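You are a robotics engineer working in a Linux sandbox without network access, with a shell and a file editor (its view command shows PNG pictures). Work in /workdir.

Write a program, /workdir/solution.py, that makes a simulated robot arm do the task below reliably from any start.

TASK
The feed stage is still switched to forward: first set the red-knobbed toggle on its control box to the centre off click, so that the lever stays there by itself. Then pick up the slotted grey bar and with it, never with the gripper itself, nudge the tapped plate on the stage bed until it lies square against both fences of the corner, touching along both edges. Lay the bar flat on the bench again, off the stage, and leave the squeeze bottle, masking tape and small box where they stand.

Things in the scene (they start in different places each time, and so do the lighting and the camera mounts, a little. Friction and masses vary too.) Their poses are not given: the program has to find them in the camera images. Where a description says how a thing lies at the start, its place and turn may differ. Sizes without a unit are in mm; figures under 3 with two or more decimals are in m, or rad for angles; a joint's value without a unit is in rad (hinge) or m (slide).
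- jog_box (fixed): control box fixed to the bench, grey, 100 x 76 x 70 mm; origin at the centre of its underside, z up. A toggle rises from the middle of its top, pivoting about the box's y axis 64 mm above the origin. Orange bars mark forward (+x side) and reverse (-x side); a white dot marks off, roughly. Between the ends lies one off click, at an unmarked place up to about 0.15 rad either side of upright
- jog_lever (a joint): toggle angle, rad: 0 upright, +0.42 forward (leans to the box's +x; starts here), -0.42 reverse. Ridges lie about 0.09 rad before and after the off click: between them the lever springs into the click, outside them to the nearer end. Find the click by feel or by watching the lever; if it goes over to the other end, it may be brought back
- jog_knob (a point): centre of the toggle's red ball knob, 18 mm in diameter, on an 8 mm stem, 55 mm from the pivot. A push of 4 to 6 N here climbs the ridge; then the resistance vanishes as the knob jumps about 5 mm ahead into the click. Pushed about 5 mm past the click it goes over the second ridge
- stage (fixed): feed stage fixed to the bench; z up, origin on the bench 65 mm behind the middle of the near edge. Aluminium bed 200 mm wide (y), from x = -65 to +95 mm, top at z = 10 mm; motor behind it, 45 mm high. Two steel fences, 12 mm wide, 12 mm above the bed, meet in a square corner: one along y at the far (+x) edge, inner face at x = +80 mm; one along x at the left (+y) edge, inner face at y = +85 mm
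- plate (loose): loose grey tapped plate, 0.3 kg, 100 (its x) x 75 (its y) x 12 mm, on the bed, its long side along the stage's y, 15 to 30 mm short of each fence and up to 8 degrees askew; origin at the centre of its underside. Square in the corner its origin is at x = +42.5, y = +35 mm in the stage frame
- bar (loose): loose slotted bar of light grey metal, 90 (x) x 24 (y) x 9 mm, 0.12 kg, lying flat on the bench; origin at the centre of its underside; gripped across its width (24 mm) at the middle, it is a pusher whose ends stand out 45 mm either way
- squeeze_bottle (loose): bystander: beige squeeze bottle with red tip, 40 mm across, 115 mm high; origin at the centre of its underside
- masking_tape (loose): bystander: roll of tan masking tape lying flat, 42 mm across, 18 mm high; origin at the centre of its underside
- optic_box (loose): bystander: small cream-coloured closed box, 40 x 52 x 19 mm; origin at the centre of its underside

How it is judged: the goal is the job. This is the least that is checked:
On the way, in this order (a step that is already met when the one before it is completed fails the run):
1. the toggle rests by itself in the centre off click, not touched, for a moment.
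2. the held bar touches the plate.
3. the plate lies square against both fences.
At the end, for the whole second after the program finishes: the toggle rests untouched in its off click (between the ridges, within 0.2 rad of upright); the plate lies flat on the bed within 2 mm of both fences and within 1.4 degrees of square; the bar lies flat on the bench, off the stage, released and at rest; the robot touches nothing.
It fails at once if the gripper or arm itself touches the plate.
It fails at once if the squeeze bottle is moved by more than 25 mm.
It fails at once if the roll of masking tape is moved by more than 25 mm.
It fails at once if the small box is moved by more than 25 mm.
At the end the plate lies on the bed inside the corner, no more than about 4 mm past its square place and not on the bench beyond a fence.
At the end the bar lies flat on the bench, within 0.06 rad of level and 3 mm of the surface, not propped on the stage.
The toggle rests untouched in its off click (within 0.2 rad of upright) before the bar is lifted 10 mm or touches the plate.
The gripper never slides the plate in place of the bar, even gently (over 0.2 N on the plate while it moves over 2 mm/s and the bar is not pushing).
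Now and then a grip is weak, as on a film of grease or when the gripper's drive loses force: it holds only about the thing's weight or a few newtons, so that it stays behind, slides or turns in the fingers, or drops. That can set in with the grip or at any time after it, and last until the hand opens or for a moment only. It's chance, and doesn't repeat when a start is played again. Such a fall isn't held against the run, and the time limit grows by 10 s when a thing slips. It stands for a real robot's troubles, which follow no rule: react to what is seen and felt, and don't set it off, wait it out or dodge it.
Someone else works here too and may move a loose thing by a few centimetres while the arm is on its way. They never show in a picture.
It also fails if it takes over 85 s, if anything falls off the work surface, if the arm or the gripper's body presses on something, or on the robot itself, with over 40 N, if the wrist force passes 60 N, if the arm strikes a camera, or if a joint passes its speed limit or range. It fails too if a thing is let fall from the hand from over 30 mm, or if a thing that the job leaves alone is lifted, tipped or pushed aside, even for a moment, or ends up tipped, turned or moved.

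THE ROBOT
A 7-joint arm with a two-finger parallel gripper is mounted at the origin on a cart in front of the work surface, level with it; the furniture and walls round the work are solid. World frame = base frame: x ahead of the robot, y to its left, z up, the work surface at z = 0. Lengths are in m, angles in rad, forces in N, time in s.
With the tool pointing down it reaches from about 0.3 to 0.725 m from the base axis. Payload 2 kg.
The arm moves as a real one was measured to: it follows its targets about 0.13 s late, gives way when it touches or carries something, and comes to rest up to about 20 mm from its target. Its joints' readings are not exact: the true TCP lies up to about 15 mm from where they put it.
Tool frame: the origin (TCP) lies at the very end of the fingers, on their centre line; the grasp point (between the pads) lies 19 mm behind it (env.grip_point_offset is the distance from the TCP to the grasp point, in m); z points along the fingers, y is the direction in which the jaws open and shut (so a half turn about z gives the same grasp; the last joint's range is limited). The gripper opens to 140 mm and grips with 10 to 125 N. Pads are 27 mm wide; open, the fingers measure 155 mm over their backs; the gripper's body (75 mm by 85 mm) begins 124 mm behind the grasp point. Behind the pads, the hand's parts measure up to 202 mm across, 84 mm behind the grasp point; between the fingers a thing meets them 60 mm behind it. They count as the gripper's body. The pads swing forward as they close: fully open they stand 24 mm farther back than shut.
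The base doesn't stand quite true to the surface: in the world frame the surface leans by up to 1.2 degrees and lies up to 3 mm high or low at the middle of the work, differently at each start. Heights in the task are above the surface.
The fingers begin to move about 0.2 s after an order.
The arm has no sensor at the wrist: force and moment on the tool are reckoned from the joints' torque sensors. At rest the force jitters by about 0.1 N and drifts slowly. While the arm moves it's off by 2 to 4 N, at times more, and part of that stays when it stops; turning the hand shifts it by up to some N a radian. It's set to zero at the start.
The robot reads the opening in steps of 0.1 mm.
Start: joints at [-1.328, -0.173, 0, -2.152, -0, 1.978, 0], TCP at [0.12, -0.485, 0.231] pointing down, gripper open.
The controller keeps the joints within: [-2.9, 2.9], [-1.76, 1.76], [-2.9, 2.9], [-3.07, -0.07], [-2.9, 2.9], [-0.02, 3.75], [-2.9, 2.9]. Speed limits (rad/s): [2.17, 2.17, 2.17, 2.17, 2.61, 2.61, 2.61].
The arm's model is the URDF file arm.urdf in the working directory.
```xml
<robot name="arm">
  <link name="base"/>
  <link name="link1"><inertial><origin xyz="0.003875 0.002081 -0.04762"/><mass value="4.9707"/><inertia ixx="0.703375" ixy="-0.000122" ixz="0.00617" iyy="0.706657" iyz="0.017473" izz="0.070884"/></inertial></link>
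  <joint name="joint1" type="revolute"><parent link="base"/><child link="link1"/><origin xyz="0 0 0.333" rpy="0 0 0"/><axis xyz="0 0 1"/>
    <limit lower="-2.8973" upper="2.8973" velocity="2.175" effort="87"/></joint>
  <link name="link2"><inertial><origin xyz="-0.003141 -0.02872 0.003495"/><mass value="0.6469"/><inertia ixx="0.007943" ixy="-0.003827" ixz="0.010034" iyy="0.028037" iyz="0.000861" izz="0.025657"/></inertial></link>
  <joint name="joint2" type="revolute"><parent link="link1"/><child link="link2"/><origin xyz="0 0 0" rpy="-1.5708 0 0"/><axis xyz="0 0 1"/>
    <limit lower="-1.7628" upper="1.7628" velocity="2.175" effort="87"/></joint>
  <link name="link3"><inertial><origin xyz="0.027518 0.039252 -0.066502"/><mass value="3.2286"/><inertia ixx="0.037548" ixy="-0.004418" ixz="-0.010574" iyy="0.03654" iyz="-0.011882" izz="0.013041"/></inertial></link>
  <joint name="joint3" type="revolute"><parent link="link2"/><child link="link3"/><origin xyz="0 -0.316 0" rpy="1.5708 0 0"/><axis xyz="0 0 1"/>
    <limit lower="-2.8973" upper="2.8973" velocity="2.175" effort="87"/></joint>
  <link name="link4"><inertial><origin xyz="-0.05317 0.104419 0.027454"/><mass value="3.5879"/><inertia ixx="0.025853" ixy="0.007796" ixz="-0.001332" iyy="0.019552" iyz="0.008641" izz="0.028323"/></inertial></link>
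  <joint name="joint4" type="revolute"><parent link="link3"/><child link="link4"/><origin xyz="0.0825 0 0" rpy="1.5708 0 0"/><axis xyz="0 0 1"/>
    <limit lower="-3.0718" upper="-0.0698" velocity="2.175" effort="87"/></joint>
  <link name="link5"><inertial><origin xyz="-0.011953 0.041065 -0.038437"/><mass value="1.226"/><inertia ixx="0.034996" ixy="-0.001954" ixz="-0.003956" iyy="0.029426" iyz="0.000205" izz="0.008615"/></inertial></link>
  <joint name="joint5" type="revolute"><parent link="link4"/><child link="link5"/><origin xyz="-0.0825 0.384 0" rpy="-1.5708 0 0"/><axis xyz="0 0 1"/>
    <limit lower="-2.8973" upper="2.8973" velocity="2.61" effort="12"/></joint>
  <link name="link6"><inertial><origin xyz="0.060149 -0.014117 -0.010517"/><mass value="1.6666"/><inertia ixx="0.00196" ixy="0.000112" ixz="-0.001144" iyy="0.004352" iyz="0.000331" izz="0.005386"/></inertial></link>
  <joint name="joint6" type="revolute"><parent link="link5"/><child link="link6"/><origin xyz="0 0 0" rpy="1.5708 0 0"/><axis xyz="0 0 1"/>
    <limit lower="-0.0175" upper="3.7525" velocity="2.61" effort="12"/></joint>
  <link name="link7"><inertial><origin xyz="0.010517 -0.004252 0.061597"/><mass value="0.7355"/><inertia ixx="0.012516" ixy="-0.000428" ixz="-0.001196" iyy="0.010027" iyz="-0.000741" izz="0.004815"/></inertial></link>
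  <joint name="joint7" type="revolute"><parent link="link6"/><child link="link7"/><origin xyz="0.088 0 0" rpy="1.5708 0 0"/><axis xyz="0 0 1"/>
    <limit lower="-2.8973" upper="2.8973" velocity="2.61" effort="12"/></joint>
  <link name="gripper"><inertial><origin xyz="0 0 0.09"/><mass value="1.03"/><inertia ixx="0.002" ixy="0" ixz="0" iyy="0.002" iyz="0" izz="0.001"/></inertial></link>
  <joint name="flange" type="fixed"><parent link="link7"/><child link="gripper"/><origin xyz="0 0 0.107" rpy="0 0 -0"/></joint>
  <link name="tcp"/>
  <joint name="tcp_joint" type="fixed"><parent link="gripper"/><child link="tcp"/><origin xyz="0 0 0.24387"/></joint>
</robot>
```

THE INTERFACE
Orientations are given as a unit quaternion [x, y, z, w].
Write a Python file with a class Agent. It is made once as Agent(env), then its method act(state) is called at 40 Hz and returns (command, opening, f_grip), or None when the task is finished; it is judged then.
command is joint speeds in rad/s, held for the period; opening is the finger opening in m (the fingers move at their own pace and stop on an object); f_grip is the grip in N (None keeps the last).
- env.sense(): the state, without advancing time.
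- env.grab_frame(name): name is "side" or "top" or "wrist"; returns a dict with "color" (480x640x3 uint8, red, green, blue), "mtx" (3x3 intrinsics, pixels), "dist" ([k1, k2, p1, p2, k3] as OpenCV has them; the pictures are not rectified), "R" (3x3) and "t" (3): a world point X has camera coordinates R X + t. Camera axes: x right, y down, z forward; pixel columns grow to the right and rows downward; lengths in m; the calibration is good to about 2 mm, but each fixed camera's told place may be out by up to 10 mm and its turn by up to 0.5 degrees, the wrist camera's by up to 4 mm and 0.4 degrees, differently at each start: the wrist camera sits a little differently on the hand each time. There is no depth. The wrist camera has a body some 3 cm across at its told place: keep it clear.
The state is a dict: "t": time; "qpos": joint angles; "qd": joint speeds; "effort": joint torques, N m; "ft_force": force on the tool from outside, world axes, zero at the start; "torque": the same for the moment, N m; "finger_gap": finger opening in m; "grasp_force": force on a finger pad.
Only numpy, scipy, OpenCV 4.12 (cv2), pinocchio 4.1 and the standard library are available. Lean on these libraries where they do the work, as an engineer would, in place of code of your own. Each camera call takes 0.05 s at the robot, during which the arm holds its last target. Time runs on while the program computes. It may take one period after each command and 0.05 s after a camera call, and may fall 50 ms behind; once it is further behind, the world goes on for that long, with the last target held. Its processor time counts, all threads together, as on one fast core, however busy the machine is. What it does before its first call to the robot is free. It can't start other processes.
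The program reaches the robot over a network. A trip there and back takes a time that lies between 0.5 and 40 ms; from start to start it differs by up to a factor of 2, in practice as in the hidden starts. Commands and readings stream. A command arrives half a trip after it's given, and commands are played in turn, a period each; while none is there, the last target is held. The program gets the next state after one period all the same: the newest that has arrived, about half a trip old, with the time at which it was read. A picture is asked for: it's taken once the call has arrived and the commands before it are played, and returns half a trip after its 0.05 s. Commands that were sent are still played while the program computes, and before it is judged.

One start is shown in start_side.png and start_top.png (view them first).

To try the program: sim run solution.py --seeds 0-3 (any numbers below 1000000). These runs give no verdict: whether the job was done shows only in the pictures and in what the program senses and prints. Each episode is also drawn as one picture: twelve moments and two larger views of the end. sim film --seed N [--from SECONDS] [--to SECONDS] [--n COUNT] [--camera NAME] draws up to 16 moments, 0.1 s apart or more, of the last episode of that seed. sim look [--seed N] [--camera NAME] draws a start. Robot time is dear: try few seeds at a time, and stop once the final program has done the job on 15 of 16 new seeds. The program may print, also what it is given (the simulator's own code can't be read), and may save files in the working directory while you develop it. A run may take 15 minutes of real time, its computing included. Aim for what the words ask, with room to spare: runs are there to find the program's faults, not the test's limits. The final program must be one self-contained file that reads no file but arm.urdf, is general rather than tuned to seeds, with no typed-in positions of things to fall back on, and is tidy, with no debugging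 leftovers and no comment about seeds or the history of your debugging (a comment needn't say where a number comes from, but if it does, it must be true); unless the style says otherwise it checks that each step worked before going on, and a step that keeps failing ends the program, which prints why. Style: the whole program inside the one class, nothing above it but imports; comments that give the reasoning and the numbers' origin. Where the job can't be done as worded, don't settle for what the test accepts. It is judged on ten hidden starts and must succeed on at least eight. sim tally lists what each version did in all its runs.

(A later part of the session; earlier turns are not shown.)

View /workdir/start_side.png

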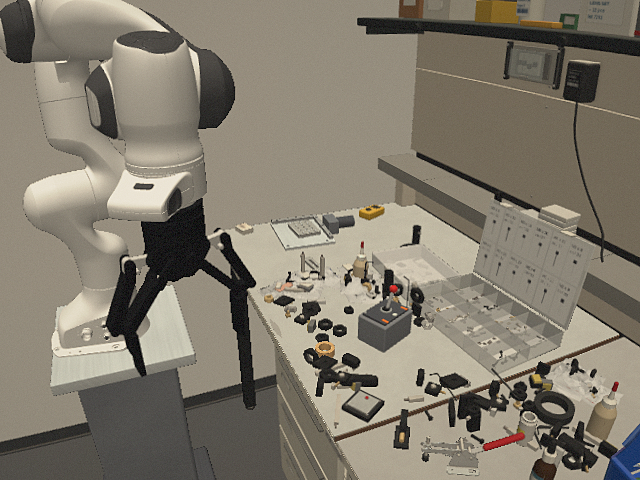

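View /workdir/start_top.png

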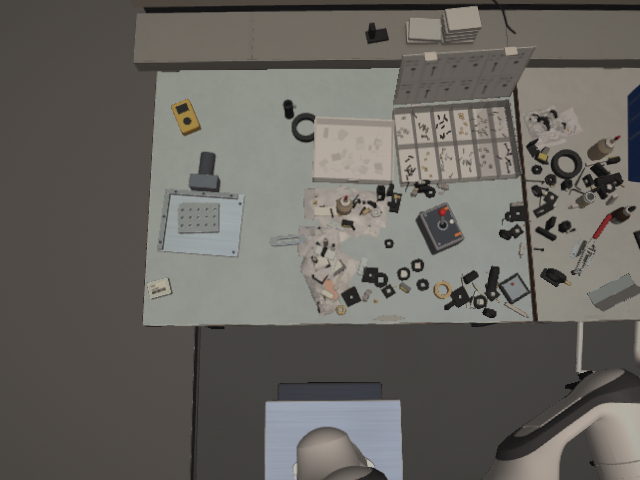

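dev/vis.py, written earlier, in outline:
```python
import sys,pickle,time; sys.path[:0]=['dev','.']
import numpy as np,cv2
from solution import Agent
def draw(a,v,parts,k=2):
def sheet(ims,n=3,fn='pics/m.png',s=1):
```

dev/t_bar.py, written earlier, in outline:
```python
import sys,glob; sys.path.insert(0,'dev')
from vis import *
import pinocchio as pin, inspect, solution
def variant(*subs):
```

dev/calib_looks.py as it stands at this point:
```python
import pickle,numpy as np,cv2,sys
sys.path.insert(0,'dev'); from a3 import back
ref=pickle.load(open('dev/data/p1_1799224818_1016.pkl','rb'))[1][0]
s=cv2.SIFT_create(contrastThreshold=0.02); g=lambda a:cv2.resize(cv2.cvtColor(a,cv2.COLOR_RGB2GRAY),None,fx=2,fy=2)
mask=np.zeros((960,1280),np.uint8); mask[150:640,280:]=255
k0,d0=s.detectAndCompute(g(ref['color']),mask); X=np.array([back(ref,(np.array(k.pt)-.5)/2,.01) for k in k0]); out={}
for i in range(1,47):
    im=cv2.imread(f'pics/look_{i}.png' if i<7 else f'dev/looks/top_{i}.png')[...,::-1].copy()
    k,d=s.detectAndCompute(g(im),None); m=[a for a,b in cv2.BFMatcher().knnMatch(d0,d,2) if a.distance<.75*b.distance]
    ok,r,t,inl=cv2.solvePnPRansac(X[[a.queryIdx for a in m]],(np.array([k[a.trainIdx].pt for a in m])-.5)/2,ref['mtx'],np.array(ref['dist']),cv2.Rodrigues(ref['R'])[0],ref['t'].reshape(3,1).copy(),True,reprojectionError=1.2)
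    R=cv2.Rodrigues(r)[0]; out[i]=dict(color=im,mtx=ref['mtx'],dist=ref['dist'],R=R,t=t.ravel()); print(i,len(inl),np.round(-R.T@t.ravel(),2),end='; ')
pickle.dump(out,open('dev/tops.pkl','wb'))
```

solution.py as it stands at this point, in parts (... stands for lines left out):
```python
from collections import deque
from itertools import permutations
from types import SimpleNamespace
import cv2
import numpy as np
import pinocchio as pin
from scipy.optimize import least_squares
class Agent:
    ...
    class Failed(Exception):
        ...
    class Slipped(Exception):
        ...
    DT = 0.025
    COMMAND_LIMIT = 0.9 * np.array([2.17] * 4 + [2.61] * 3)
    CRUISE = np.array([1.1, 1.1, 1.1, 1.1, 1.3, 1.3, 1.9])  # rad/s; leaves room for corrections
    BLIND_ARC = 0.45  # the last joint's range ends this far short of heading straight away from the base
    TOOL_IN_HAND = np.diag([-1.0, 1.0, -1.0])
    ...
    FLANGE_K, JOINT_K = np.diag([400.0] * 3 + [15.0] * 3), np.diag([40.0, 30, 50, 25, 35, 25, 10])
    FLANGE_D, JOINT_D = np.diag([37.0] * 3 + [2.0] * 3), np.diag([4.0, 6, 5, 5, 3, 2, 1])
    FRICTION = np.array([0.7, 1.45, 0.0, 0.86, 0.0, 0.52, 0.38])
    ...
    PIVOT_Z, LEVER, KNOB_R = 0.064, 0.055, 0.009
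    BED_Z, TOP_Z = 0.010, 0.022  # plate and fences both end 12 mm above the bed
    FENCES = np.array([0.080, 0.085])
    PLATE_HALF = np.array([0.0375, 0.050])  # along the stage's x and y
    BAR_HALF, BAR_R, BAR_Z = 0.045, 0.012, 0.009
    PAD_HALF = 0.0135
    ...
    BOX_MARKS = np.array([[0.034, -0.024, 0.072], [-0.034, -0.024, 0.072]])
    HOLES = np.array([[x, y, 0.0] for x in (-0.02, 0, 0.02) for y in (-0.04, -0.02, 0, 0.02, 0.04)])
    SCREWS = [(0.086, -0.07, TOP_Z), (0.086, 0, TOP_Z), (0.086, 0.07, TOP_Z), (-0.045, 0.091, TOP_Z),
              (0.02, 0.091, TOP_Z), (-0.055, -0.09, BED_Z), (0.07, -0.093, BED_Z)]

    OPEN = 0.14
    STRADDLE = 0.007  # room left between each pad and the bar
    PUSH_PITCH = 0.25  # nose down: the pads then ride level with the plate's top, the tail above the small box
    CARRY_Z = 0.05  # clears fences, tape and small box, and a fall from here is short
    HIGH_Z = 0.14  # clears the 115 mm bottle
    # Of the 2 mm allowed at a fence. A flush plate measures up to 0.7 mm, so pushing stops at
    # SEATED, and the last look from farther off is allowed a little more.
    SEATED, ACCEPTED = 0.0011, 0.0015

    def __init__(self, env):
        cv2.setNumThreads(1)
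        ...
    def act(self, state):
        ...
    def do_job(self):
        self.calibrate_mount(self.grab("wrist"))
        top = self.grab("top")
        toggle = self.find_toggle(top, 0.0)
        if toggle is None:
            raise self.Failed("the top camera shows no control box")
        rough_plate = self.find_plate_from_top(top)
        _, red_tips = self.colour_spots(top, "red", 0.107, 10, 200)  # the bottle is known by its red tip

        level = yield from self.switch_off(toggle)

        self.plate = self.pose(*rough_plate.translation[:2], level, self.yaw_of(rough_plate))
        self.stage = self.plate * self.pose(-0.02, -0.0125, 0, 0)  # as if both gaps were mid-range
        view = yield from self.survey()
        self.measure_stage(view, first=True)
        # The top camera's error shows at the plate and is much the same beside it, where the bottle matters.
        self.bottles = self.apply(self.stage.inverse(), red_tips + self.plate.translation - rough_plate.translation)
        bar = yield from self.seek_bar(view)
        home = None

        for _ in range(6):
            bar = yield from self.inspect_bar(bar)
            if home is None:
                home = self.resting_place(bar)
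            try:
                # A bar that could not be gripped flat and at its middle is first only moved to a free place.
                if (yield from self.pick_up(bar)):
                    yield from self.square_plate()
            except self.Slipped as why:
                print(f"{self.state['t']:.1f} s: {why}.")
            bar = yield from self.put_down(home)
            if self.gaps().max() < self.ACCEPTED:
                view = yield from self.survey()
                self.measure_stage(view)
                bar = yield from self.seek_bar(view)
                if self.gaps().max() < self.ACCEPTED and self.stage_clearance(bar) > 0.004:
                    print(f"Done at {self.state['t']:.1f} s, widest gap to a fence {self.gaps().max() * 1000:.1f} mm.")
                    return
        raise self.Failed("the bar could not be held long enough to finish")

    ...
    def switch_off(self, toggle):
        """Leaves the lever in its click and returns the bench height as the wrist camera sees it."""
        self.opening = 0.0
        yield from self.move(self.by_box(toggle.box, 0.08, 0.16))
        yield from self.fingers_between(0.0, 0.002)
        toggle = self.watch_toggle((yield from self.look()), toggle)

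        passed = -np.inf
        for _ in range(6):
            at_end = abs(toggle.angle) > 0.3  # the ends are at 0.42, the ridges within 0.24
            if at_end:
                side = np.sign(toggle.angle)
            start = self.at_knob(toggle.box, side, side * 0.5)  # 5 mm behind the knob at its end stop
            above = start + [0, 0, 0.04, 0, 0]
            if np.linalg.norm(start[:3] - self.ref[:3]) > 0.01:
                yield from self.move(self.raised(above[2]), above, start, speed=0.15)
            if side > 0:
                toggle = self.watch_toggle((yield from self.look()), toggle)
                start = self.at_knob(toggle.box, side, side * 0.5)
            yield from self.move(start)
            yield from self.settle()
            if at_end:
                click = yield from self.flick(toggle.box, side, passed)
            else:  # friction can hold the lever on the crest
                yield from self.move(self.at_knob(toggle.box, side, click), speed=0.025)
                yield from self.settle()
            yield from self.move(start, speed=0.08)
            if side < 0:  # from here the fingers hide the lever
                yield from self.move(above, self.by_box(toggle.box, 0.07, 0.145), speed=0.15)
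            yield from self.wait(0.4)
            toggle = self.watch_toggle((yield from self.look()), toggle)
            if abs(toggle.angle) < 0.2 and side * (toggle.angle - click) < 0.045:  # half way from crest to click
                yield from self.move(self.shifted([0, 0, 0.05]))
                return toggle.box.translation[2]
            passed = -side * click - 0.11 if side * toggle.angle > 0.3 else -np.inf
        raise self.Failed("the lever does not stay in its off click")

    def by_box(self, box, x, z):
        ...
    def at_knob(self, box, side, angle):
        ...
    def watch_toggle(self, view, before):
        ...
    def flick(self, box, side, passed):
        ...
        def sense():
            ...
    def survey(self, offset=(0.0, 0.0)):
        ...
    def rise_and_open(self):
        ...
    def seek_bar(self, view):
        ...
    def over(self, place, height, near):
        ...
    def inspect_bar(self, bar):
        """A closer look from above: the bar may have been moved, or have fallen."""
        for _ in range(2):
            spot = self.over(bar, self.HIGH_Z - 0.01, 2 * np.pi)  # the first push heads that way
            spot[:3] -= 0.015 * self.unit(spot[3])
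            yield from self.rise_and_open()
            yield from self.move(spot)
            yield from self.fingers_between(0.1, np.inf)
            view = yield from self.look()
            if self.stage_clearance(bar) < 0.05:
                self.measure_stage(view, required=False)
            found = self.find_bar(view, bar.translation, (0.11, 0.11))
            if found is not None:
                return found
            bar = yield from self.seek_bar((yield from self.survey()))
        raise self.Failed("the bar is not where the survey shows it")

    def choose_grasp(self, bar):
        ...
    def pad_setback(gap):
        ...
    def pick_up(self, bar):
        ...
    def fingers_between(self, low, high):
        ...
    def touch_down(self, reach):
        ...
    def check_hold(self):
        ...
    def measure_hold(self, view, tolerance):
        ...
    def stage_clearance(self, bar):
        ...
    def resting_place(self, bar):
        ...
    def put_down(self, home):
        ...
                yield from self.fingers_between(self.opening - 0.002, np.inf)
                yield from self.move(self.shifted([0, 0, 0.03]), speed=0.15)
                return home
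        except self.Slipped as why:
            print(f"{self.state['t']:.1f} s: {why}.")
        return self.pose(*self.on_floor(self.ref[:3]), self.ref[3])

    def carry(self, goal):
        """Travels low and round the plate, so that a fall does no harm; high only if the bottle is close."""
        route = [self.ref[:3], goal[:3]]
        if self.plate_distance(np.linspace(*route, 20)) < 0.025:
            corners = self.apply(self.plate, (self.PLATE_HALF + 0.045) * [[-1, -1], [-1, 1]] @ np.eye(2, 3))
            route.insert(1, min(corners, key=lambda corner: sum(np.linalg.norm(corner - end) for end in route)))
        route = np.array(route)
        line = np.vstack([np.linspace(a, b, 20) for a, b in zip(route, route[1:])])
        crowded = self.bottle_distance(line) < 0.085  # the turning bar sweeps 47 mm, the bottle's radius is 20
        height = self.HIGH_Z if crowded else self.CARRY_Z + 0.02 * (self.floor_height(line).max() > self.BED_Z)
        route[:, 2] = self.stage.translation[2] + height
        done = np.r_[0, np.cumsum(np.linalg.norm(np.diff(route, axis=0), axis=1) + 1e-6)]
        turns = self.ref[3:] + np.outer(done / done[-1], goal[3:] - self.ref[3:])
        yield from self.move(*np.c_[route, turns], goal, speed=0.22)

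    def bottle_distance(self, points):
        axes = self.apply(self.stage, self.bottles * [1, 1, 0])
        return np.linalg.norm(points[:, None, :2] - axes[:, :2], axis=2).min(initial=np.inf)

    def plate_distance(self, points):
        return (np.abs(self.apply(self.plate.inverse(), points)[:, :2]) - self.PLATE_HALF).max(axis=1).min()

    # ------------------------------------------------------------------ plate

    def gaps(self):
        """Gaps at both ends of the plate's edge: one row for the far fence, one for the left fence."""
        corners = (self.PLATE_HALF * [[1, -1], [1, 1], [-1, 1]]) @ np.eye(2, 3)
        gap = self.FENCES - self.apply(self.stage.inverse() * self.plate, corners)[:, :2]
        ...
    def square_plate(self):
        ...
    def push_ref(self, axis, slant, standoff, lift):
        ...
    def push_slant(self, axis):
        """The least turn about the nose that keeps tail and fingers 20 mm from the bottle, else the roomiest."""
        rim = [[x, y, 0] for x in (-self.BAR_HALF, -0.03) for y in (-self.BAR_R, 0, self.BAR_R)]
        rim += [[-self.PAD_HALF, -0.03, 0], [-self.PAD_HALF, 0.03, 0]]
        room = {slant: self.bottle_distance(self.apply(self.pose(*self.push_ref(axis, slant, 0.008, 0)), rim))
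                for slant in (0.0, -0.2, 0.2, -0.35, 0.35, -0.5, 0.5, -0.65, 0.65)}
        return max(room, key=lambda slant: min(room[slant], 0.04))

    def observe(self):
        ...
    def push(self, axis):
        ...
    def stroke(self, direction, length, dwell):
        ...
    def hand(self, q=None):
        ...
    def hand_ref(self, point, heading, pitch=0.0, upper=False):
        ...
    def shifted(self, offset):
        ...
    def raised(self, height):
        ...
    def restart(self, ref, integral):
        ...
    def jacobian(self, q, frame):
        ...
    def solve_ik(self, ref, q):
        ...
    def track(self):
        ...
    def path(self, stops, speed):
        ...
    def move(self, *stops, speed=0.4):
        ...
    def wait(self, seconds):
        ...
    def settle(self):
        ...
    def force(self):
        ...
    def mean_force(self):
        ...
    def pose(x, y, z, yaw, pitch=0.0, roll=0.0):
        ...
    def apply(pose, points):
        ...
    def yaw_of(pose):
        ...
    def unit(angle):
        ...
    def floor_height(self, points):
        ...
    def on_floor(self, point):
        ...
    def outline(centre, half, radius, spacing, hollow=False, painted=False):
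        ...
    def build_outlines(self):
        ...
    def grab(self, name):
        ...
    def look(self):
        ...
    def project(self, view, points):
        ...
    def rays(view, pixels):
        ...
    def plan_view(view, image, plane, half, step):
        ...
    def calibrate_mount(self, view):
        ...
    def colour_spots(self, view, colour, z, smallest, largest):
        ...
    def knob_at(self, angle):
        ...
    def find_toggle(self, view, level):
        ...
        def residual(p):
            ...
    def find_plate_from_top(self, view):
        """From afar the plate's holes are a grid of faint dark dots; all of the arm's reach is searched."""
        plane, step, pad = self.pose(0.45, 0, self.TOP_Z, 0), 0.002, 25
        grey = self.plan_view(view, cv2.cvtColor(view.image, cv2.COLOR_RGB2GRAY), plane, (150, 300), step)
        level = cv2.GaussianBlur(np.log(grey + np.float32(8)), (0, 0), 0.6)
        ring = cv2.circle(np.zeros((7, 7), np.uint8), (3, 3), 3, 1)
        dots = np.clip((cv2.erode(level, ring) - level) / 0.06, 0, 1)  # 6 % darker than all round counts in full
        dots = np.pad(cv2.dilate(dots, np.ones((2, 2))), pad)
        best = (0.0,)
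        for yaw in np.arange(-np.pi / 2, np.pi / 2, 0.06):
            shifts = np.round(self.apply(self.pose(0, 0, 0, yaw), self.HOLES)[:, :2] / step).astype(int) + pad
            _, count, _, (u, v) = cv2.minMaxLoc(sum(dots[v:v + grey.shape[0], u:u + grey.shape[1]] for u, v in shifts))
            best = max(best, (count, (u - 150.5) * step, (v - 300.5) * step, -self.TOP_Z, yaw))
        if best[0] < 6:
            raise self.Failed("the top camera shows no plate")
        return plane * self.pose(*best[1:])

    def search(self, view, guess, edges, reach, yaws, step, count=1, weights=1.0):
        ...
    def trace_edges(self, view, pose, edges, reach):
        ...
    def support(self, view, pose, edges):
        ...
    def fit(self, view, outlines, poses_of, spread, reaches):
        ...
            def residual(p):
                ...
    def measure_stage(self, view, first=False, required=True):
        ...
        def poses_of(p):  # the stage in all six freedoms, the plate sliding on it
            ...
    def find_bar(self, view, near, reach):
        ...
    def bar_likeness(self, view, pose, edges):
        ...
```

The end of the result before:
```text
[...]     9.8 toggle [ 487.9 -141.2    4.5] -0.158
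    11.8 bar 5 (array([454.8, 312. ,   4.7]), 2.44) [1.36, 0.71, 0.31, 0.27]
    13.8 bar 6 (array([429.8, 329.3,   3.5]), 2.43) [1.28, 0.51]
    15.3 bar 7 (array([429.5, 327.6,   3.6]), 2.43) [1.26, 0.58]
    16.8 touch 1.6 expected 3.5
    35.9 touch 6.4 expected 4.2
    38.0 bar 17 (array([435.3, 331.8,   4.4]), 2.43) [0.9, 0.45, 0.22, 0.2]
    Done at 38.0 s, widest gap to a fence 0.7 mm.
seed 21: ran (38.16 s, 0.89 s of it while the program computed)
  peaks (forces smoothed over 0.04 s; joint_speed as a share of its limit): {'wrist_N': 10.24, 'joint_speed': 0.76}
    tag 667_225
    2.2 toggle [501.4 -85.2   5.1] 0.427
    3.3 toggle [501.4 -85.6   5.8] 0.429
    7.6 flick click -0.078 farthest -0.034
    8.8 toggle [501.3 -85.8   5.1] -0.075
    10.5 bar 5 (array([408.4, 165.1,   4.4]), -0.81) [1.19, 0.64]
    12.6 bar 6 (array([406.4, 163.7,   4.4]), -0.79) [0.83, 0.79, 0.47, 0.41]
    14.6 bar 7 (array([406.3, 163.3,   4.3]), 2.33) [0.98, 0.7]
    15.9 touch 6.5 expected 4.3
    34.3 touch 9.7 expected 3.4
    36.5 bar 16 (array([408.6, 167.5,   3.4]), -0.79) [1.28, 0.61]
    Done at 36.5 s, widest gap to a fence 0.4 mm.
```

```bash
cd /workdir; python - <<'E'
s=open('solution.py').read()
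def R(a,b):
    global s
    assert s.count(a)==1,a
    s=s.replace(a,b)
R('''        passed = -np.inf
        for _ in range(6):
            at_end = abs(toggle.angle) > 0.3  # the ends are at 0.42, the ridges within 0.24
            if at_end:
                side = np.sign(toggle.angle)
''','''        passed, click = -np.inf, 0.0
        for _ in range(6):
            at_end = abs(toggle.angle) > 0.3  # the ends are at 0.42, the ridges within 0.24
            side = np.sign(toggle.angle - click)
''')
R('''            if abs(toggle.angle) < 0.2 and side * (toggle.angle - click) < 0.045:  # half way from crest to click
''','''            if -0.075 < side * (toggle.angle - click) < 0.045:  # the crests are 0.09 to either side
''')
open('solution.py','w').write(s)
E
cat > dev/inj.py <<'E'

Dbg=Agent
class Agent(Dbg):
    def __init__(s,env):
        s.n={}; s.drop_at=None; super().__init__(env)
    def hit(s,name):
        s.n[name]=s.n.get(name,0)+1
        for k,n,dt in PLAN.get(s.tag,[]):
            if k==name and n==s.n[name]: return dt
    def act(s,st):
        r=super().act(st)
        if r is not None and s.drop_at is not None and s.drop_at<=st['t']<s.drop_at+0.3:
            if st['t']<s.drop_at+0.025: s.p('INJECT drop at stage xyz',s.apply(s.stage.inverse(),s.hand().translation)*1e3)
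            return r[0],0.034,r[2]
        return r
    def arm(s,name):
        dt=s.hit(name)
        if dt is not None: s.drop_at=s.state['t']+dt
    def carry(s,g):
        s.arm('carry'); yield from super().carry(g)
    def observe(s):
        s.arm('observe'); return (yield from super().observe())
    def stroke(s,*a):
        s.arm('stroke'); return (yield from super().stroke(*a))
    def flick(s,box,side,passed):
        if s.hit('over') is not None:
            s.p('INJECT overshoot'); yield from s.move(s.at_knob(box,side,-0.3*side),speed=0.03); return 0.0
        return (yield from super().flick(box,side,passed))
    def push(s,axis):
        dt=s.hit('plate')
        if dt is not None:
            yield from s.move(s.raised(0.06),np.r_[s.plate.translation[:2],0.06,s.ref[3:]],np.r_[s.plate.translation[:2],s.stage.translation[2]+0.045,s.ref[3:]],speed=.2); s.drop_at=s.state['t']
            for _ in range(40):
                yield
                s.check_hold()
        yield from super().push(axis)
E
cat > dev/goi.sh <<'E'
cd /workdir; (cat solution.py dev/dbg.py; echo "PLAN=$2"; cat dev/inj.py) > dev/runi.py; sim run dev/runi.py --seeds $1
E
bash dev/goi.sh 19-21 "{'637_265':[('over',1,0),('observe',1,0)],'585_241':[('stroke',1,0.3)],'667_225':[('carry',2,1.2)]}" > dev/o3.txt;  grep -vE "hold|stroke|mount|drawn|printed| run$" dev/o3.txt | cut -c1-190
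```

```text
seed 19: ran (63.81 s, 1.38 s of it while the program computed)
  peaks (forces smoothed over 0.04 s; joint_speed as a share of its limit): {'wrist_N': 10.38, 'joint_speed': 0.77}
    tag 637_265
    2.0 toggle [ 435.8 -118.1   -2.2] 0.396
    3.2 toggle [ 435.7 -118.3    0.5] 0.397
    3.5 INJECT overshoot
    6.9 toggle [ 435.6 -118.5    0.1] -0.450
    12.2 flick click -0.007 farthest -0.051
    14.8 toggle [ 435.9 -118.2   -0.6] 0.002
    16.6 stage 6 [617.  245.1   8.3] gaps [24.8 25.8 19.2 20. ] q [98.5 92.9]
    16.6 bar 6 (array([472. , 216.9,   8.3]), -2.62) [1.38, 0.7]
    17.9 stage 7 [616.6 243.6   9.3] gaps [24.5 25.7 19.1 20. ] q [72.2 97. ]
    17.9 bar 7 (array([471.7, 215.4,   9.3]), 0.54) [1.26, 0.71]
    19.4 bar 8 (array([471.2, 214.5,   9.3]), 0.53) [1.26, 0.59]
    21.0 touch 6.5 expected 9.3
    24.5 INJECT drop at stage xyz [-71.   19.7  52.4]
    25.1 s: the bar is not between the fingers.
    27.1 stage 11 [617.  244.3   9.5] gaps [24.8 25.8 18.7 19.5] q [96.4 92.6]
    27.1 bar 11 (array([526.8, 286.6,   9.5]), -2.94) [1.21, 0.66]
    30.2 stage 12 [617.  244.3   9.5] gaps [24.8 25.8 18.7 19.5] q [12.6  5.1]
    30.2 bar 12 (array([527.3, 284.4,   9.6]), -2.97) [0.75, 0.73, 0.63, 0.55]
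    31.9 touch 9.1 expected 9.5
    35.6 touch 8.6 expected 9.5
    37.6 stage 13 [616.7 243.6   9.4] gaps [24.6 25.7 19.1 20. ] q [71.6 95.9]
    37.6 bar 13 (array([471.2, 216.2,   9.3]), 0.56) [1.29, 0.7]
    39.1 bar 14 (array([470.8, 215.4,   9.3]), 0.57) [1.24, 0.7]
    40.6 touch 6.5 expected 9.4
    44.8 stage 16 [616.1 243.4   9.3] gaps [25.3 26.1 19.  19.7] q [54.1 94.9]
    46.0 stage 17 [615.9 243.3   9.4] gaps [25.2 26.1 19.  19.7] q [52.8 94.3]
    47.3 stage 18 [615.9 243.4   9.2] gaps [ 4.9  4.  19.9 19.2] q [92.8 92.9]
    49.0 stage 19 [616.2 243.6   9.2] gaps [ 0.3  0.3 19.6 19.6] q [94.3 93.6]
    53.0 stage 20 [617.1 244.3   9.3] gaps [ 0.4  0.7 19.7 19.9] q [52.6 81.8]
    54.2 stage 21 [616.9 244.1   9.4] gaps [ 0.4  0.6 19.7 19.9] q [52.8 85.1]
    55.3 stage 22 [616.5 244.3   9.2] gaps [1.  0.3 4.8 4.3] q [58.2 84.5]
    57.0 stage 23 [616.9 244.5   9. ] gaps [0.5 0.6 0.2 0.3] q [58.2 82.4]
    60.3 touch 9.1 expected 9.0
    62.2 stage 24 [616.8 245.2   8.4] gaps [0.1 0.2 0.2 0.3] q [94.1 95.6]
    62.2 bar 24 (array([473.1, 218.4,   8.4]), -2.61) [1.27, 0.57]
    Done at 62.2 s, widest gap to a fence 0.3 mm.
seed 20: ran (61.26 s, 1.28 s of it while the program computed)
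  peaks (forces smoothed over 0.04 s; joint_speed as a share of its limit): {'wrist_N': 10.38, 'joint_speed': 0.79}; upsets: ['bar was moved 26 mm at 12.2 s']
    tag 585_241
    2.0 toggle [ 488.7 -141.1    5.5] 0.381
    3.0 toggle [ 488.  -141.     4.4] 0.390
    8.5 flick click -0.151 farthest -0.107
    9.8 toggle [ 487.9 -141.2    4.5] -0.158
    11.8 stage 5 [576.6 249.9   4.6] gaps [17.9 31.1 24.9 34.9] q [97.2 79.4]
    11.8 bar 5 (array([454.8, 312. ,   4.7]), 2.44) [1.36, 0.71, 0.31, 0.27]
    13.8 stage 6 [572.5 251.3   3.5] gaps [17.8 31.  24.9 34.8] q [60.6 75.3]
    13.8 bar 6 (array([429.8, 329.4,   3.4]), 2.43) [1.28, 0.51]
    15.3 bar 7 (array([429.5, 327.7,   3.5]), 2.43) [1.2, 0.54]
    16.8 touch 1.6 expected 3.5
    20.2 stage 9 [572.5 248.9   4.3] gaps [17.8 31.3 24.5 34.7] q [49.7 83.4]
    21.1 stage 10 [572.5 248.7   4.3] gaps [17.7 31.3 24.6 34.8] q [47.2 85.8]
    21.4 INJECT drop at stage xyz [-69.4  18.   26.5]
    21.7 s: the grip on the bar has given way.
    22.2 s: the bar is not between the fingers.
    23.9 stage 11 [572.5 250.1   4.3] gaps [17.  26.3 25.2 32.2] q [89.9 91.2]
    23.9 bar 11 (array([494.3, 269.3,   4.2]), -3.01) [0.94, 0.49]
    26.9 stage 12 [572.5 250.1   4.3] gaps [17.  26.3 25.2 32.2] q [13.1  8.1]
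    26.9 bar 12 (array([502.1, 267. ,   4.3]), 0.11) [0.62, 0.5, 0.21, 0.14]
    28.5 touch 13.4 expected 4.3
    31.9 touch 13.1 expected 4.3
    35.2 stage 13 [572.5 250.1   4.3] gaps [17.  26.3 25.2 32.2] q [33.2 32.8]
    35.2 bar 13 (array([425.8, 336.4,   4.3]), 2.43) [1.11, 0.61]
    37.2 bar 14 (array([426. , 334.7,   4.3]), 2.43) [1.24, 0.68]
    38.7 touch 1.5 expected 4.3
    42.2 stage 16 [572.4 248.9   4.2] gaps [17.4 26.8 25.7 32.8] q [54.9 84.5]
    43.0 stage 17 [572.5 248.7   4.3] gaps [17.6 26.7 25.9 32.7] q [51.  83.4]
    44.2 stage 18 [572.3 248.6   4.3] gaps [ 4.9  2.4 30.1 28.2] q [91.5 89.9]
    46.0 stage 19 [572.5 248.9   4.2] gaps [ 0.3  0.3 29.1 29.1] q [95.1 94.6]
    49.5 stage 20 [573.4 248.5   4.4] gaps [ 0.2  0.3 29.1 29.2] q [49.7 83.4]
    51.1 stage 21 [573.2 248.4   4.4] gaps [ 0.1  0.2 29.  29.1] q [52.8 85.5]
    52.4 stage 22 [573.1 248.6   4.3] gaps [0.1 0.3 9.5 9.7] q [51.5 85.1]
    54.4 stage 23 [573.2 248.7   4.2] gaps [ 0.2  0.4 -0.   0.1] q [55.9 83.4]
    57.4 touch 5.9 expected 4.2
    59.5 stage 24 [576.1 250.4   4.5] gaps [0.3 0.1 0.6 0.6] q [97.2 80.4]
    59.5 bar 24 (array([435.2, 331.6,   4.6]), 2.43) [0.86, 0.53, 0.28, 0.23]
    Done at 59.5 s, widest gap to a fence 0.6 mm.
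seed 21: ran (68.48 s, 1.17 s of it while the program computed)
  peaks (forces smoothed over 0.04 s; joint_speed as a share of its limit): {'wrist_N': 9.93, 'joint_speed': 0.8}
    tag 667_225
    2.2 toggle [501.4 -85.2   5.1] 0.427
    3.3 toggle [501.4 -85.6   5.8] 0.429
    7.6 flick click -0.078 farthest -0.034
    8.8 toggle [501.3 -85.8   5.1] -0.075
    10.5 stage 5 [636.5 205.7   4.3] gaps [26.  15.3 19.9 11.9] q [ 94.3 100. ]
    10.5 bar 5 (array([408.4, 165.1,   4.4]), -0.81) [1.19, 0.64]
    12.6 bar 6 (array([406.4, 163.6,   4.4]), -0.79) [0.81, 0.79, 0.78, 0.46]
    14.6 bar 7 (array([406.4, 163.4,   4.3]), 2.33) [0.96, 0.49]
    15.9 touch 6.6 expected 4.3
    19.7 stage 9 [633.7 202.7   4.6] gaps [26.5 15.4 19.8 11.5] q [51.5 85.5]
    20.6 stage 10 [633.6 202.7   4.7] gaps [26.5 15.4 19.9 11.6] q [49.  86.5]
    21.9 stage 11 [633.6 202.6   4.5] gaps [ 1.2  4.2 14.  16.3] q [89.2 84.1]
    23.7 stage 12 [633.9 202.7   4.6] gaps [ 0.3  0.2 15.1 15. ] q [91.5 92.9]
    24.9 INJECT drop at stage xyz [-42.9 -57.5  50.3]
    25.2 s: the grip on the bar has given way.
    25.6 s: the bar is not between the fingers.
    27.4 stage 13 [636.1 203.9   4.6] gaps [ 0.   0.  15.3 15.3] q [69.1 98.6]
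    27.4 bar 13 (array([579.7, 136.7,  14.6]), 0.37) [1.17, 0.56]
    28.9 stage 14 [636.1 203.9   4.6] gaps [ 0.   0.  15.3 15.3] q [21.6 31.1]
    28.9 bar 14 (array([579. , 135.7,  14.6]), 0.37) [1.25, 0.6]
    30.4 touch 15.4 expected 14.6
    34.2 touch 8.8 expected 4.6
    37.6 bar 15 (array([405.9, 167.3,   4.6]), 2.35) [1.06, 0.5]
    39.7 bar 16 (array([405.5, 166.7,   4.6]), 2.34) [1.22, 0.49]
    41.0 touch 6.5 expected 4.6
    43.7 s: the grip on the bar has given way.
    45.9 touch 15.6 expected 4.6
    49.2 bar 18 (array([405.9, 166.4,   4.6]), -0.78) [1.0, 0.5]
    51.3 bar 19 (array([405.9, 166.1,   4.6]), 2.35) [0.99, 0.61]
    52.6 touch 6.5 expected 4.6
    57.8 stage 21 [634.9 202.2   3.5] gaps [ 0.4  0.9 15.1 15.4] q [52.3 79.7]
    59.2 stage 22 [634.6 202.1   3.7] gaps [ 0.3  0.7 15.2 15.4] q [51.3 77. ]
    61.5 stage 23 [634.9 202.4   3.3] gaps [0.4 0.7 0.2 0.4] q [52.3 73. ]
    64.6 touch 9.8 expected 3.3
    66.8 stage 24 [636.8 205.7   3.6] gaps [-0.   0.1  0.3  0.4] q [86.1 91.9]
    66.8 bar 24 (array([408.6, 167.6,   3.6]), -0.79) [1.38, 0.71]
    Done at 66.8 s, widest gap to a fence 0.4 mm.
```

```bash
cd /workdir; python - <<'E'
s=open('solution.py').read()
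a='''self.over(bar, self.HIGH_Z - 0.01, 2 * np.pi)  # the first push heads that way'''
assert a in s
s=s.replace(a,'''self.over(bar, self.HIGH_Z - 0.01, self.ref[3] + 1.0)  # favours turning towards the first push''')
open('solution.py','w').write(s)
E
cat >> dev/inj.py <<'E'
    def choose_grasp(s,b):
        if s.hit('ends') is not None:
            s.p('INJECT ends'); return SimpleNamespace(place=b*s.pose(0,0.008,0,np.pi/2),turn=np.pi/2,half=.045,over_plate=False,central=False)
        return super().choose_grasp(b)
E
P="{'545_327':[('plate',2,0)],'639_241':[('observe',5,0)],'565_131':[('ends',1,0),('ends',2,0),('carry',4,0.9)]}"; for s in 9 11 14; do bash dev/goi.sh $s "$P"; done > dev/o3.txt;  grep -vE "hold|stroke|mount|drawn|printed| run$|toggle" dev/o3.txt | cut -c1-190
```

```text
seed 9: ran (51.08 s, 1.23 s of it while the program computed)
  peaks (forces smoothed over 0.04 s; joint_speed as a share of its limit): {'wrist_N': 7.73, 'joint_speed': 0.78}; upsets: ['bar was moved 22 mm at 10.1 s']
    tag 545_327
    6.0 flick click 0.092 farthest 0.135
    9.2 stage 5 [518.9 311.1   1.1] gaps [13.8 25.3 12.4 21. ] q [91.2 80.1]
    9.2 bar 5 (array([551.1, 157.1,   1.1]), -0.26) [1.35, 0.68]
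    10.9 stage 6 [520.1 308.8   2.5] gaps [13.9 25.7 12.2 21.1] q [97.9 91.6]
    10.9 bar 6 (array([533.3, 143.3,   2.5]), -0.26) [1.36, 0.66]
    12.5 bar 7 (array([533.1, 142.4,   2.5]), -0.25) [0.86, 0.83, 0.43, 0.39]
    13.9 touch 3.5 expected 2.5
    17.9 stage 9 [517.2 308.6   2.8] gaps [14.1 25.5 12.3 20.9] q [53.9 85.5]
    18.7 stage 10 [517.  308.4   3. ] gaps [14.1 25.5 12.3 20.9] q [51.  91.6]
    20.0 stage 11 [517.  308.4   2.8] gaps [ 3.5  0.1 18.  15.5] q [90.2 93.2]
    21.7 stage 12 [517.3 308.7   2.8] gaps [ 0.3  0.2 16.9 16.8] q [90.7 92.9]
    22.8 INJECT drop at stage xyz [43.8 19.3 43.6]
    23.0 s: the grip on the bar has given way.
    23.5 s: the bar is not between the fingers.
    26.1 stage 13 [518.5 310.2   1.7] gaps [ 0.1 -0.  17.1 17. ] q [90.5 83.4]
    26.1 bar 13 (array([560.4, 333. ,  23.7]), 0.1) [1.05, 0.55]
    26.1 grasp [0. 0. 0.] 0.0 True
    27.7 stage 14 [518.3 309.2   2.1] gaps [ 0.1  0.2 17.  17.1] q [74.5 71.6]
    27.7 bar 14 (array([559.8, 332.4,  24.2]), 0.09) [1.12, 0.61, -0.13]
    27.7 grasp [-0. -0. -0.] 0.0 True
    33.1 touch 6.4 expected 2.1
    34.8 stage 15 [520.3 308.6   2.6] gaps [ 0.1  0.2 16.9 17. ] q [94.1 97.6]
    34.8 bar 15 (array([534.4, 144.8,   2.6]), 2.88) [1.0, 0.57]
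    36.3 bar 16 (array([533.8, 144.2,   2.6]), -0.26) [1.27, 0.68]
    37.7 touch 3.5 expected 2.6
    40.9 stage 18 [518.  309.    2.5] gaps [ 0.4  1.  16.9 17.2] q [53.6 76.7]
    41.8 stage 19 [517.7 308.6   2.7] gaps [ 0.2  0.6 16.8 17.1] q [51.5 78. ]
    42.8 stage 20 [517.5 308.8   2.7] gaps [0.1 0.3 5.8 6. ] q [58.8 82.4]
    44.5 stage 21 [517.8 309.1   2.4] gaps [0.2 0.5 0.  0.3] q [59. 76.]
    47.2 touch 5.9 expected 2.4
    49.4 stage 22 [518.7 311.2   0.7] gaps [-0.   0.1  0.1  0.2] q [89.2 80.1]
    49.4 bar 22 (array([533. , 147.7,   0.7]), -0.26) [1.45, 0.73]
    Done at 49.4 s, widest gap to a fence 0.2 mm.
seed 11: ran (52.81 s, 0.94 s of it while the program computed)
  peaks (forces smoothed over 0.04 s; joint_speed as a share of its limit): {'wrist_N': 11.18, 'joint_speed': 0.78}
    tag 639_241
    6.8 flick click -0.091 farthest -0.052
    10.1 stage 5 [644.5 233.5   1.5] gaps [32.9 22.7 20.5 12.8] q [97.2 96.3]
    10.1 bar 5 (array([505.6, 178. ,   1.5]), -1.57) [1.39, 0.71]
    11.8 stage 6 [641.1 231.5   2.9] gaps [33.3 23.  20.6 12.8] q [79.4 58.4]
    11.8 bar 6 (array([501.9, 176. ,   2.9]), 1.58) [1.13, 0.57]
    13.3 bar 7 (array([502.5, 174.8,   2.9]), 1.58) [1.41, 0.71]
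    14.8 touch 1.6 expected 2.9
    18.1 stage 9 [639.7 230.1   2.8] gaps [33.8 22.9 20.3 12.2] q [46.9 93.9]
    18.9 stage 10 [639.7 230.    2.8] gaps [33.8 22.9 20.3 12.2] q [43.8 91.6]
    20.2 stage 11 [639.8 230.1   2.7] gaps [ 9.1 11.1 15.1 16.6] q [82.  92.9]
    22.2 stage 12 [639.9 230.2   2.6] gaps [ 0.4  0.1 15.7 15.4] q [87.6 91.9]
    25.4 INJECT drop at stage xyz [ 36.6 -82.3  51. ]
    26.1 s: the bar is not between the fingers.
    27.9 stage 14 [643.4 229.1   2.2] gaps [ 0.8  0.2 15.9 15.4] q [79.1 87.5]
    27.9 bar 14 (array([662.1, 137.6,  12.1]), 1.56) [1.22, 0.48]
    29.4 stage 15 [642.2 228.8   2.7] gaps [ 0.3  0.1 15.7 15.6] q [54.6 89.9]
    29.4 bar 15 (array([661. , 137.5,  12.6]), -1.58) [1.27, 0.71]
    30.8 touch 14.9 expected 12.7
    34.7 touch 4.1 expected 2.7
    36.5 stage 16 [643.4 229.1   3.8] gaps [-0.2 -0.1 15.9 15.9] q [96.1 97. ]
    36.5 bar 16 (array([504.6, 177.3,   3.8]), -1.56) [1.36, 0.7]
    37.9 bar 17 (array([503.6, 177.5,   3.8]), -1.56) [1.42, 0.75]
    39.4 touch 1.7 expected 3.8
    42.5 stage 19 [641.3 229.9   2.8] gaps [ 0.1  0.5 15.8 16.1] q [49.  80.4]
    43.3 stage 20 [640.8 229.7   2.8] gaps [ 0.   0.4 15.8 16.1] q [51.  79.4]
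    44.2 stage 21 [640.6 229.8   2.5] gaps [0.1 0.5 4.6 4.9] q [54.9 90.2]
    46.0 stage 22 [641.2 229.9   2.4] gaps [0.4 0.6 0.2 0.4] q [54.9 84.1]
    48.7 touch 4.3 expected 2.4
    51.2 stage 23 [644.3 233.6   1.2] gaps [-0.   0.2  0.1  0.3] q [95.6 98.3]
    51.2 bar 23 (array([506. , 180.6,   1.2]), -1.57) [1.42, 0.72]
    Done at 51.2 s, widest gap to a fence 0.3 mm.
seed 14: ran (44.43 s, 0.69 s of it while the program computed)
  peaks (forces smoothed over 0.04 s; joint_speed as a share of its limit): {'wrist_N': 12.63, 'joint_speed': 0.77}
    tag 565_131
    6.8 flick click 0.025 farthest 0.069
    10.2 stage 5 [555.5 107.1   3.9] gaps [17.6 23.7 19.9 24.5] q [75.  82.8]
    10.2 bar 5 (array([497.3, 270.3,   3.9]), -0.26) [1.39, 0.75]
    11.5 stage 6 [553.4 107.2   2.6] gaps [17.8 23.6 19.9 24.3] q [68.3 77. ]
    11.5 bar 6 (array([495.4, 271.1,   2.6]), -0.24) [1.31, 0.62]
    11.5 INJECT ends
    13.8 bar 7 (array([493.5, 270.3,   2.6]), 2.89) [1.46, 0.75]
    13.8 INJECT ends
    15.4 touch -6.2 expected 2.6
    18.9 touch -0.6 expected 2.6
    21.4 stage 8 [553.3 107.3   2.7] gaps [17.8 23.6 19.9 24.3] q [66.2 77. ]
    21.4 bar 8 (array([498.2, 271.8,   2.7]), -0.22) [1.24, 0.67]
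    22.9 bar 9 (array([497.6, 271.4,   2.7]), -0.23) [1.1, 0.6]
    24.3 touch 3.6 expected 2.7
    28.6 stage 11 [552.2 105.8   4.9] gaps [17.5 23.5 19.2 23.8] q [48.5 90.9]
    29.4 stage 12 [552.1 105.5   5.3] gaps [17.7 23.6 19.3 23.7] q [46.9 92.9]
    30.6 stage 13 [552.2 105.9   5. ] gaps [ 7.5  0.  25.7 20.1] q [55.2 87.8]
    32.1 stage 14 [552.3 106.2   4.4] gaps [ 0.4  0.2 22.9 22.7] q [60.3 92.6]
    35.8 stage 15 [553.4 105.9   4.5] gaps [ 0.3  0.2 23.2 23.2] q [33.2 80.1]
    37.2 stage 16 [553.2 106.7   5.2] gaps [ 0.   0.3 23.4 23.6] q [36.3 83.4]
    38.4 stage 17 [553.1 106.4   4.6] gaps [0.3 0.6 6.6 6.8] q [40.2 81.8]
    39.8 stage 18 [553.3 106.3   4.4] gaps [0.6 0.6 0.2 0.3] q [40.2 77.7]
    40.7 INJECT drop at stage xyz [-2.6 38.8 70.8]
    41.4 s: the bar is not between the fingers.
    42.8 stage 19 [554.9 107.2   5.1] gaps [0.5 0.4 0.1 0.1] q [69.3 79.1]
    42.8 bar 19 (array([512.3, 234.4,   5. ]), 0.06) [1.24, 0.61]
    Done at 42.8 s, widest gap to a fence 0.5 mm.
```

```bash
cd /workdir; python - <<'E'
s=open('solution.py').read()
def R(a,b):
    global s
    assert s.count(a)==1,a
    s=s.replace(a,b)
def B(a,b,new):
    global s
    i,j=s.index(a),s.index(b); assert i<j
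    s=s[:i]+new+s[j:]
B("    def carry(","    def plate_distance(",'''    def carry(self, goal):
        """Travels low and round the plate, so that a fall does little harm; high only past tall things."""
        right, left = self.apply(self.plate, (self.PLATE_HALF + 0.045) * [[-1, -1], [-1, 1]] @ np.eye(2, 3))
        options = []
        for corners in ([], [right], [left], [right, left], [left, right]):
            route = np.array([self.ref[:3], *corners, goal[:3]])
            line = np.linspace(route[:-1], route[1:], 20).reshape(-1, 3)
            done = np.r_[0, np.cumsum(np.linalg.norm(np.diff(route[:, :2], axis=0), axis=1) + 1e-6)]
            options.append((self.plate_distance(line) < 0.025, done[-1], route, line, done))
        _, length, route, line, done = min(options, key=lambda option: option[:2])
        if self.tall_distance(line) < 0.085:  # the turning bar sweeps 47 mm, the bottle's radius is 20
            height = self.HIGH_Z
        else:
            height = self.CARRY_Z + 0.02 * (self.floor_height(line).max() > self.BED_Z)
        route[:, 2] = self.stage.translation[2] + height
        turns = self.ref[3:] + np.outer(done / length, goal[3:] - self.ref[3:])
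        yield from self.move(*np.c_[route, turns], goal, speed=0.22)

    def tall_distance(self, points):
        axes = self.apply(self.stage, self.tall * [1, 1, 0])
        return np.linalg.norm(points[:, None, :2] - axes[:, :2], axis=2).min()

''')
R("self.bottle_distance(","self.tall_distance(")
R('''        self.bottles = self.apply(self.stage.inverse(), red_tips + self.plate.translation - rough_plate.translation)
''','''        bottles = red_tips + self.plate.translation - rough_plate.translation
        # Things to keep clear of, as posts of the bottle's radius; six of them fill the control box.
        posts = self.apply(box, [[x, y, 0] for x in (-0.035, 0, 0.035) for y in (-0.023, 0.023)])
        self.tall = self.apply(self.stage.inverse(), np.vstack([bottles, posts]))
''')
R("level = yield from self.switch_off(toggle)","box = yield from self.switch_off(toggle)")
R("rough_plate.translation[:2], level,","rough_plate.translation[:2], box.translation[2],")
R("return toggle.box.translation[2]","return toggle.box")
R("returns the bench height as the wrist camera sees it","returns the box's pose as the wrist camera sees it")
R("HIGH_Z = 0.14  # clears the 115 mm bottle","HIGH_Z = 0.15  # clears the 115 mm bottle and the 128 mm toggle")
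open('solution.py','w').write(s)
E
for s in $(seq 200 299); do f=$(sim look --seed $s --camera top | awk '{print $2}'); mv $f dev/looks/top_$s.png; done
sed -e 's/range(1,47)/range(200,300)/' -e "s#dev/tops.pkl#dev/tops2.pkl#" dev/calib_looks.py > dev/calib_looks2.py; python dev/calib_looks2.py >/dev/null
cat > dev/t_top2.py <<'E'
import sys; sys.path.insert(0,'dev')
from vis import *
from t_bar import variant
T=pickle.load(open('dev/tops2.pkl','rb')); T.update(pickle.load(open('dev/tops.pkl','rb')))
class E:
    def grab_frame(s,n): return s.f
a=variant(("        if best[0] < 6:","        self.count = best[0]\n        if best[0] < 0:")); a.env=e=E(); rows=[]
for i,f in T.items():
    e.f=f; v=a.grab('top'); tg=a.find_toggle(v,0); p=a.find_plate_from_top(v); c=a.count
    _,red=a.colour_spots(v,'red',.107,10,200); red=red[(abs(red[:,1])<.25)&(red[:,0]<.8)]
    u=a.project(v,p.translation).astype(int); v.image[u[1]-30:u[1]+30,u[0]-30:u[0]+30]=128; a.find_plate_from_top(v)
    if tg is None or len(red)!=1 or c<12 or abs(tg.angle-.45)>.12: print(i,tg and round(tg.angle,2),red.round(3).tolist(),c,a.count)
    if tg and len(red): rows.append([i,c,a.count,*p.translation[:2],*tg.box.translation[:2],a.yaw_of(tg.box),np.linalg.norm((red-p.translation)[:,:2],axis=1).min(),np.linalg.norm(tg.box.translation-p.translation),np.linalg.norm((red-tg.box.translation)[:,:2],axis=1).min(),np.linalg.norm(p.translation)])
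rows=np.array(rows); print('seed count clutter px py bx by byaw bottle-plate box-plate bottle-box r'); print(rows.min(0),rows.max(0),rows[rows.argmin(0),0],rows[rows.argmax(0),0],sep='\n')
E
python dev/t_top2.py; grep -ho "sup [0-9.]*" dev/o*.txt | sort | head -3
```

```text
284 0.42 [[0.603, 0.037, 0.107]] 11.314464569091797 5.960445404052734
3 0.61 [[0.605, 0.028, 0.107]] 14.418519973754883 5.7678608894348145
seed count clutter px py bx by byaw bottle-plate box-plate bottle-box r
[ 1.     11.3145  4.3083  0.495   0.125   0.3954 -0.3656 -1.0451  0.1539  0.2171  0.0906  0.5241]
[299.      15.       6.4483   0.679    0.373    0.5882  -0.0366   0.8318   0.4231   0.6589   0.3964   0.716 ]
[  1. 284. 261. 266. 236. 236. 257. 219.  15. 229.  24.  36.]
[299. 201. 221.  45.  34.  25.  13.  13.  13. 257. 213. 234.]
sup 0.67
sup 0.67
sup 0.69
```

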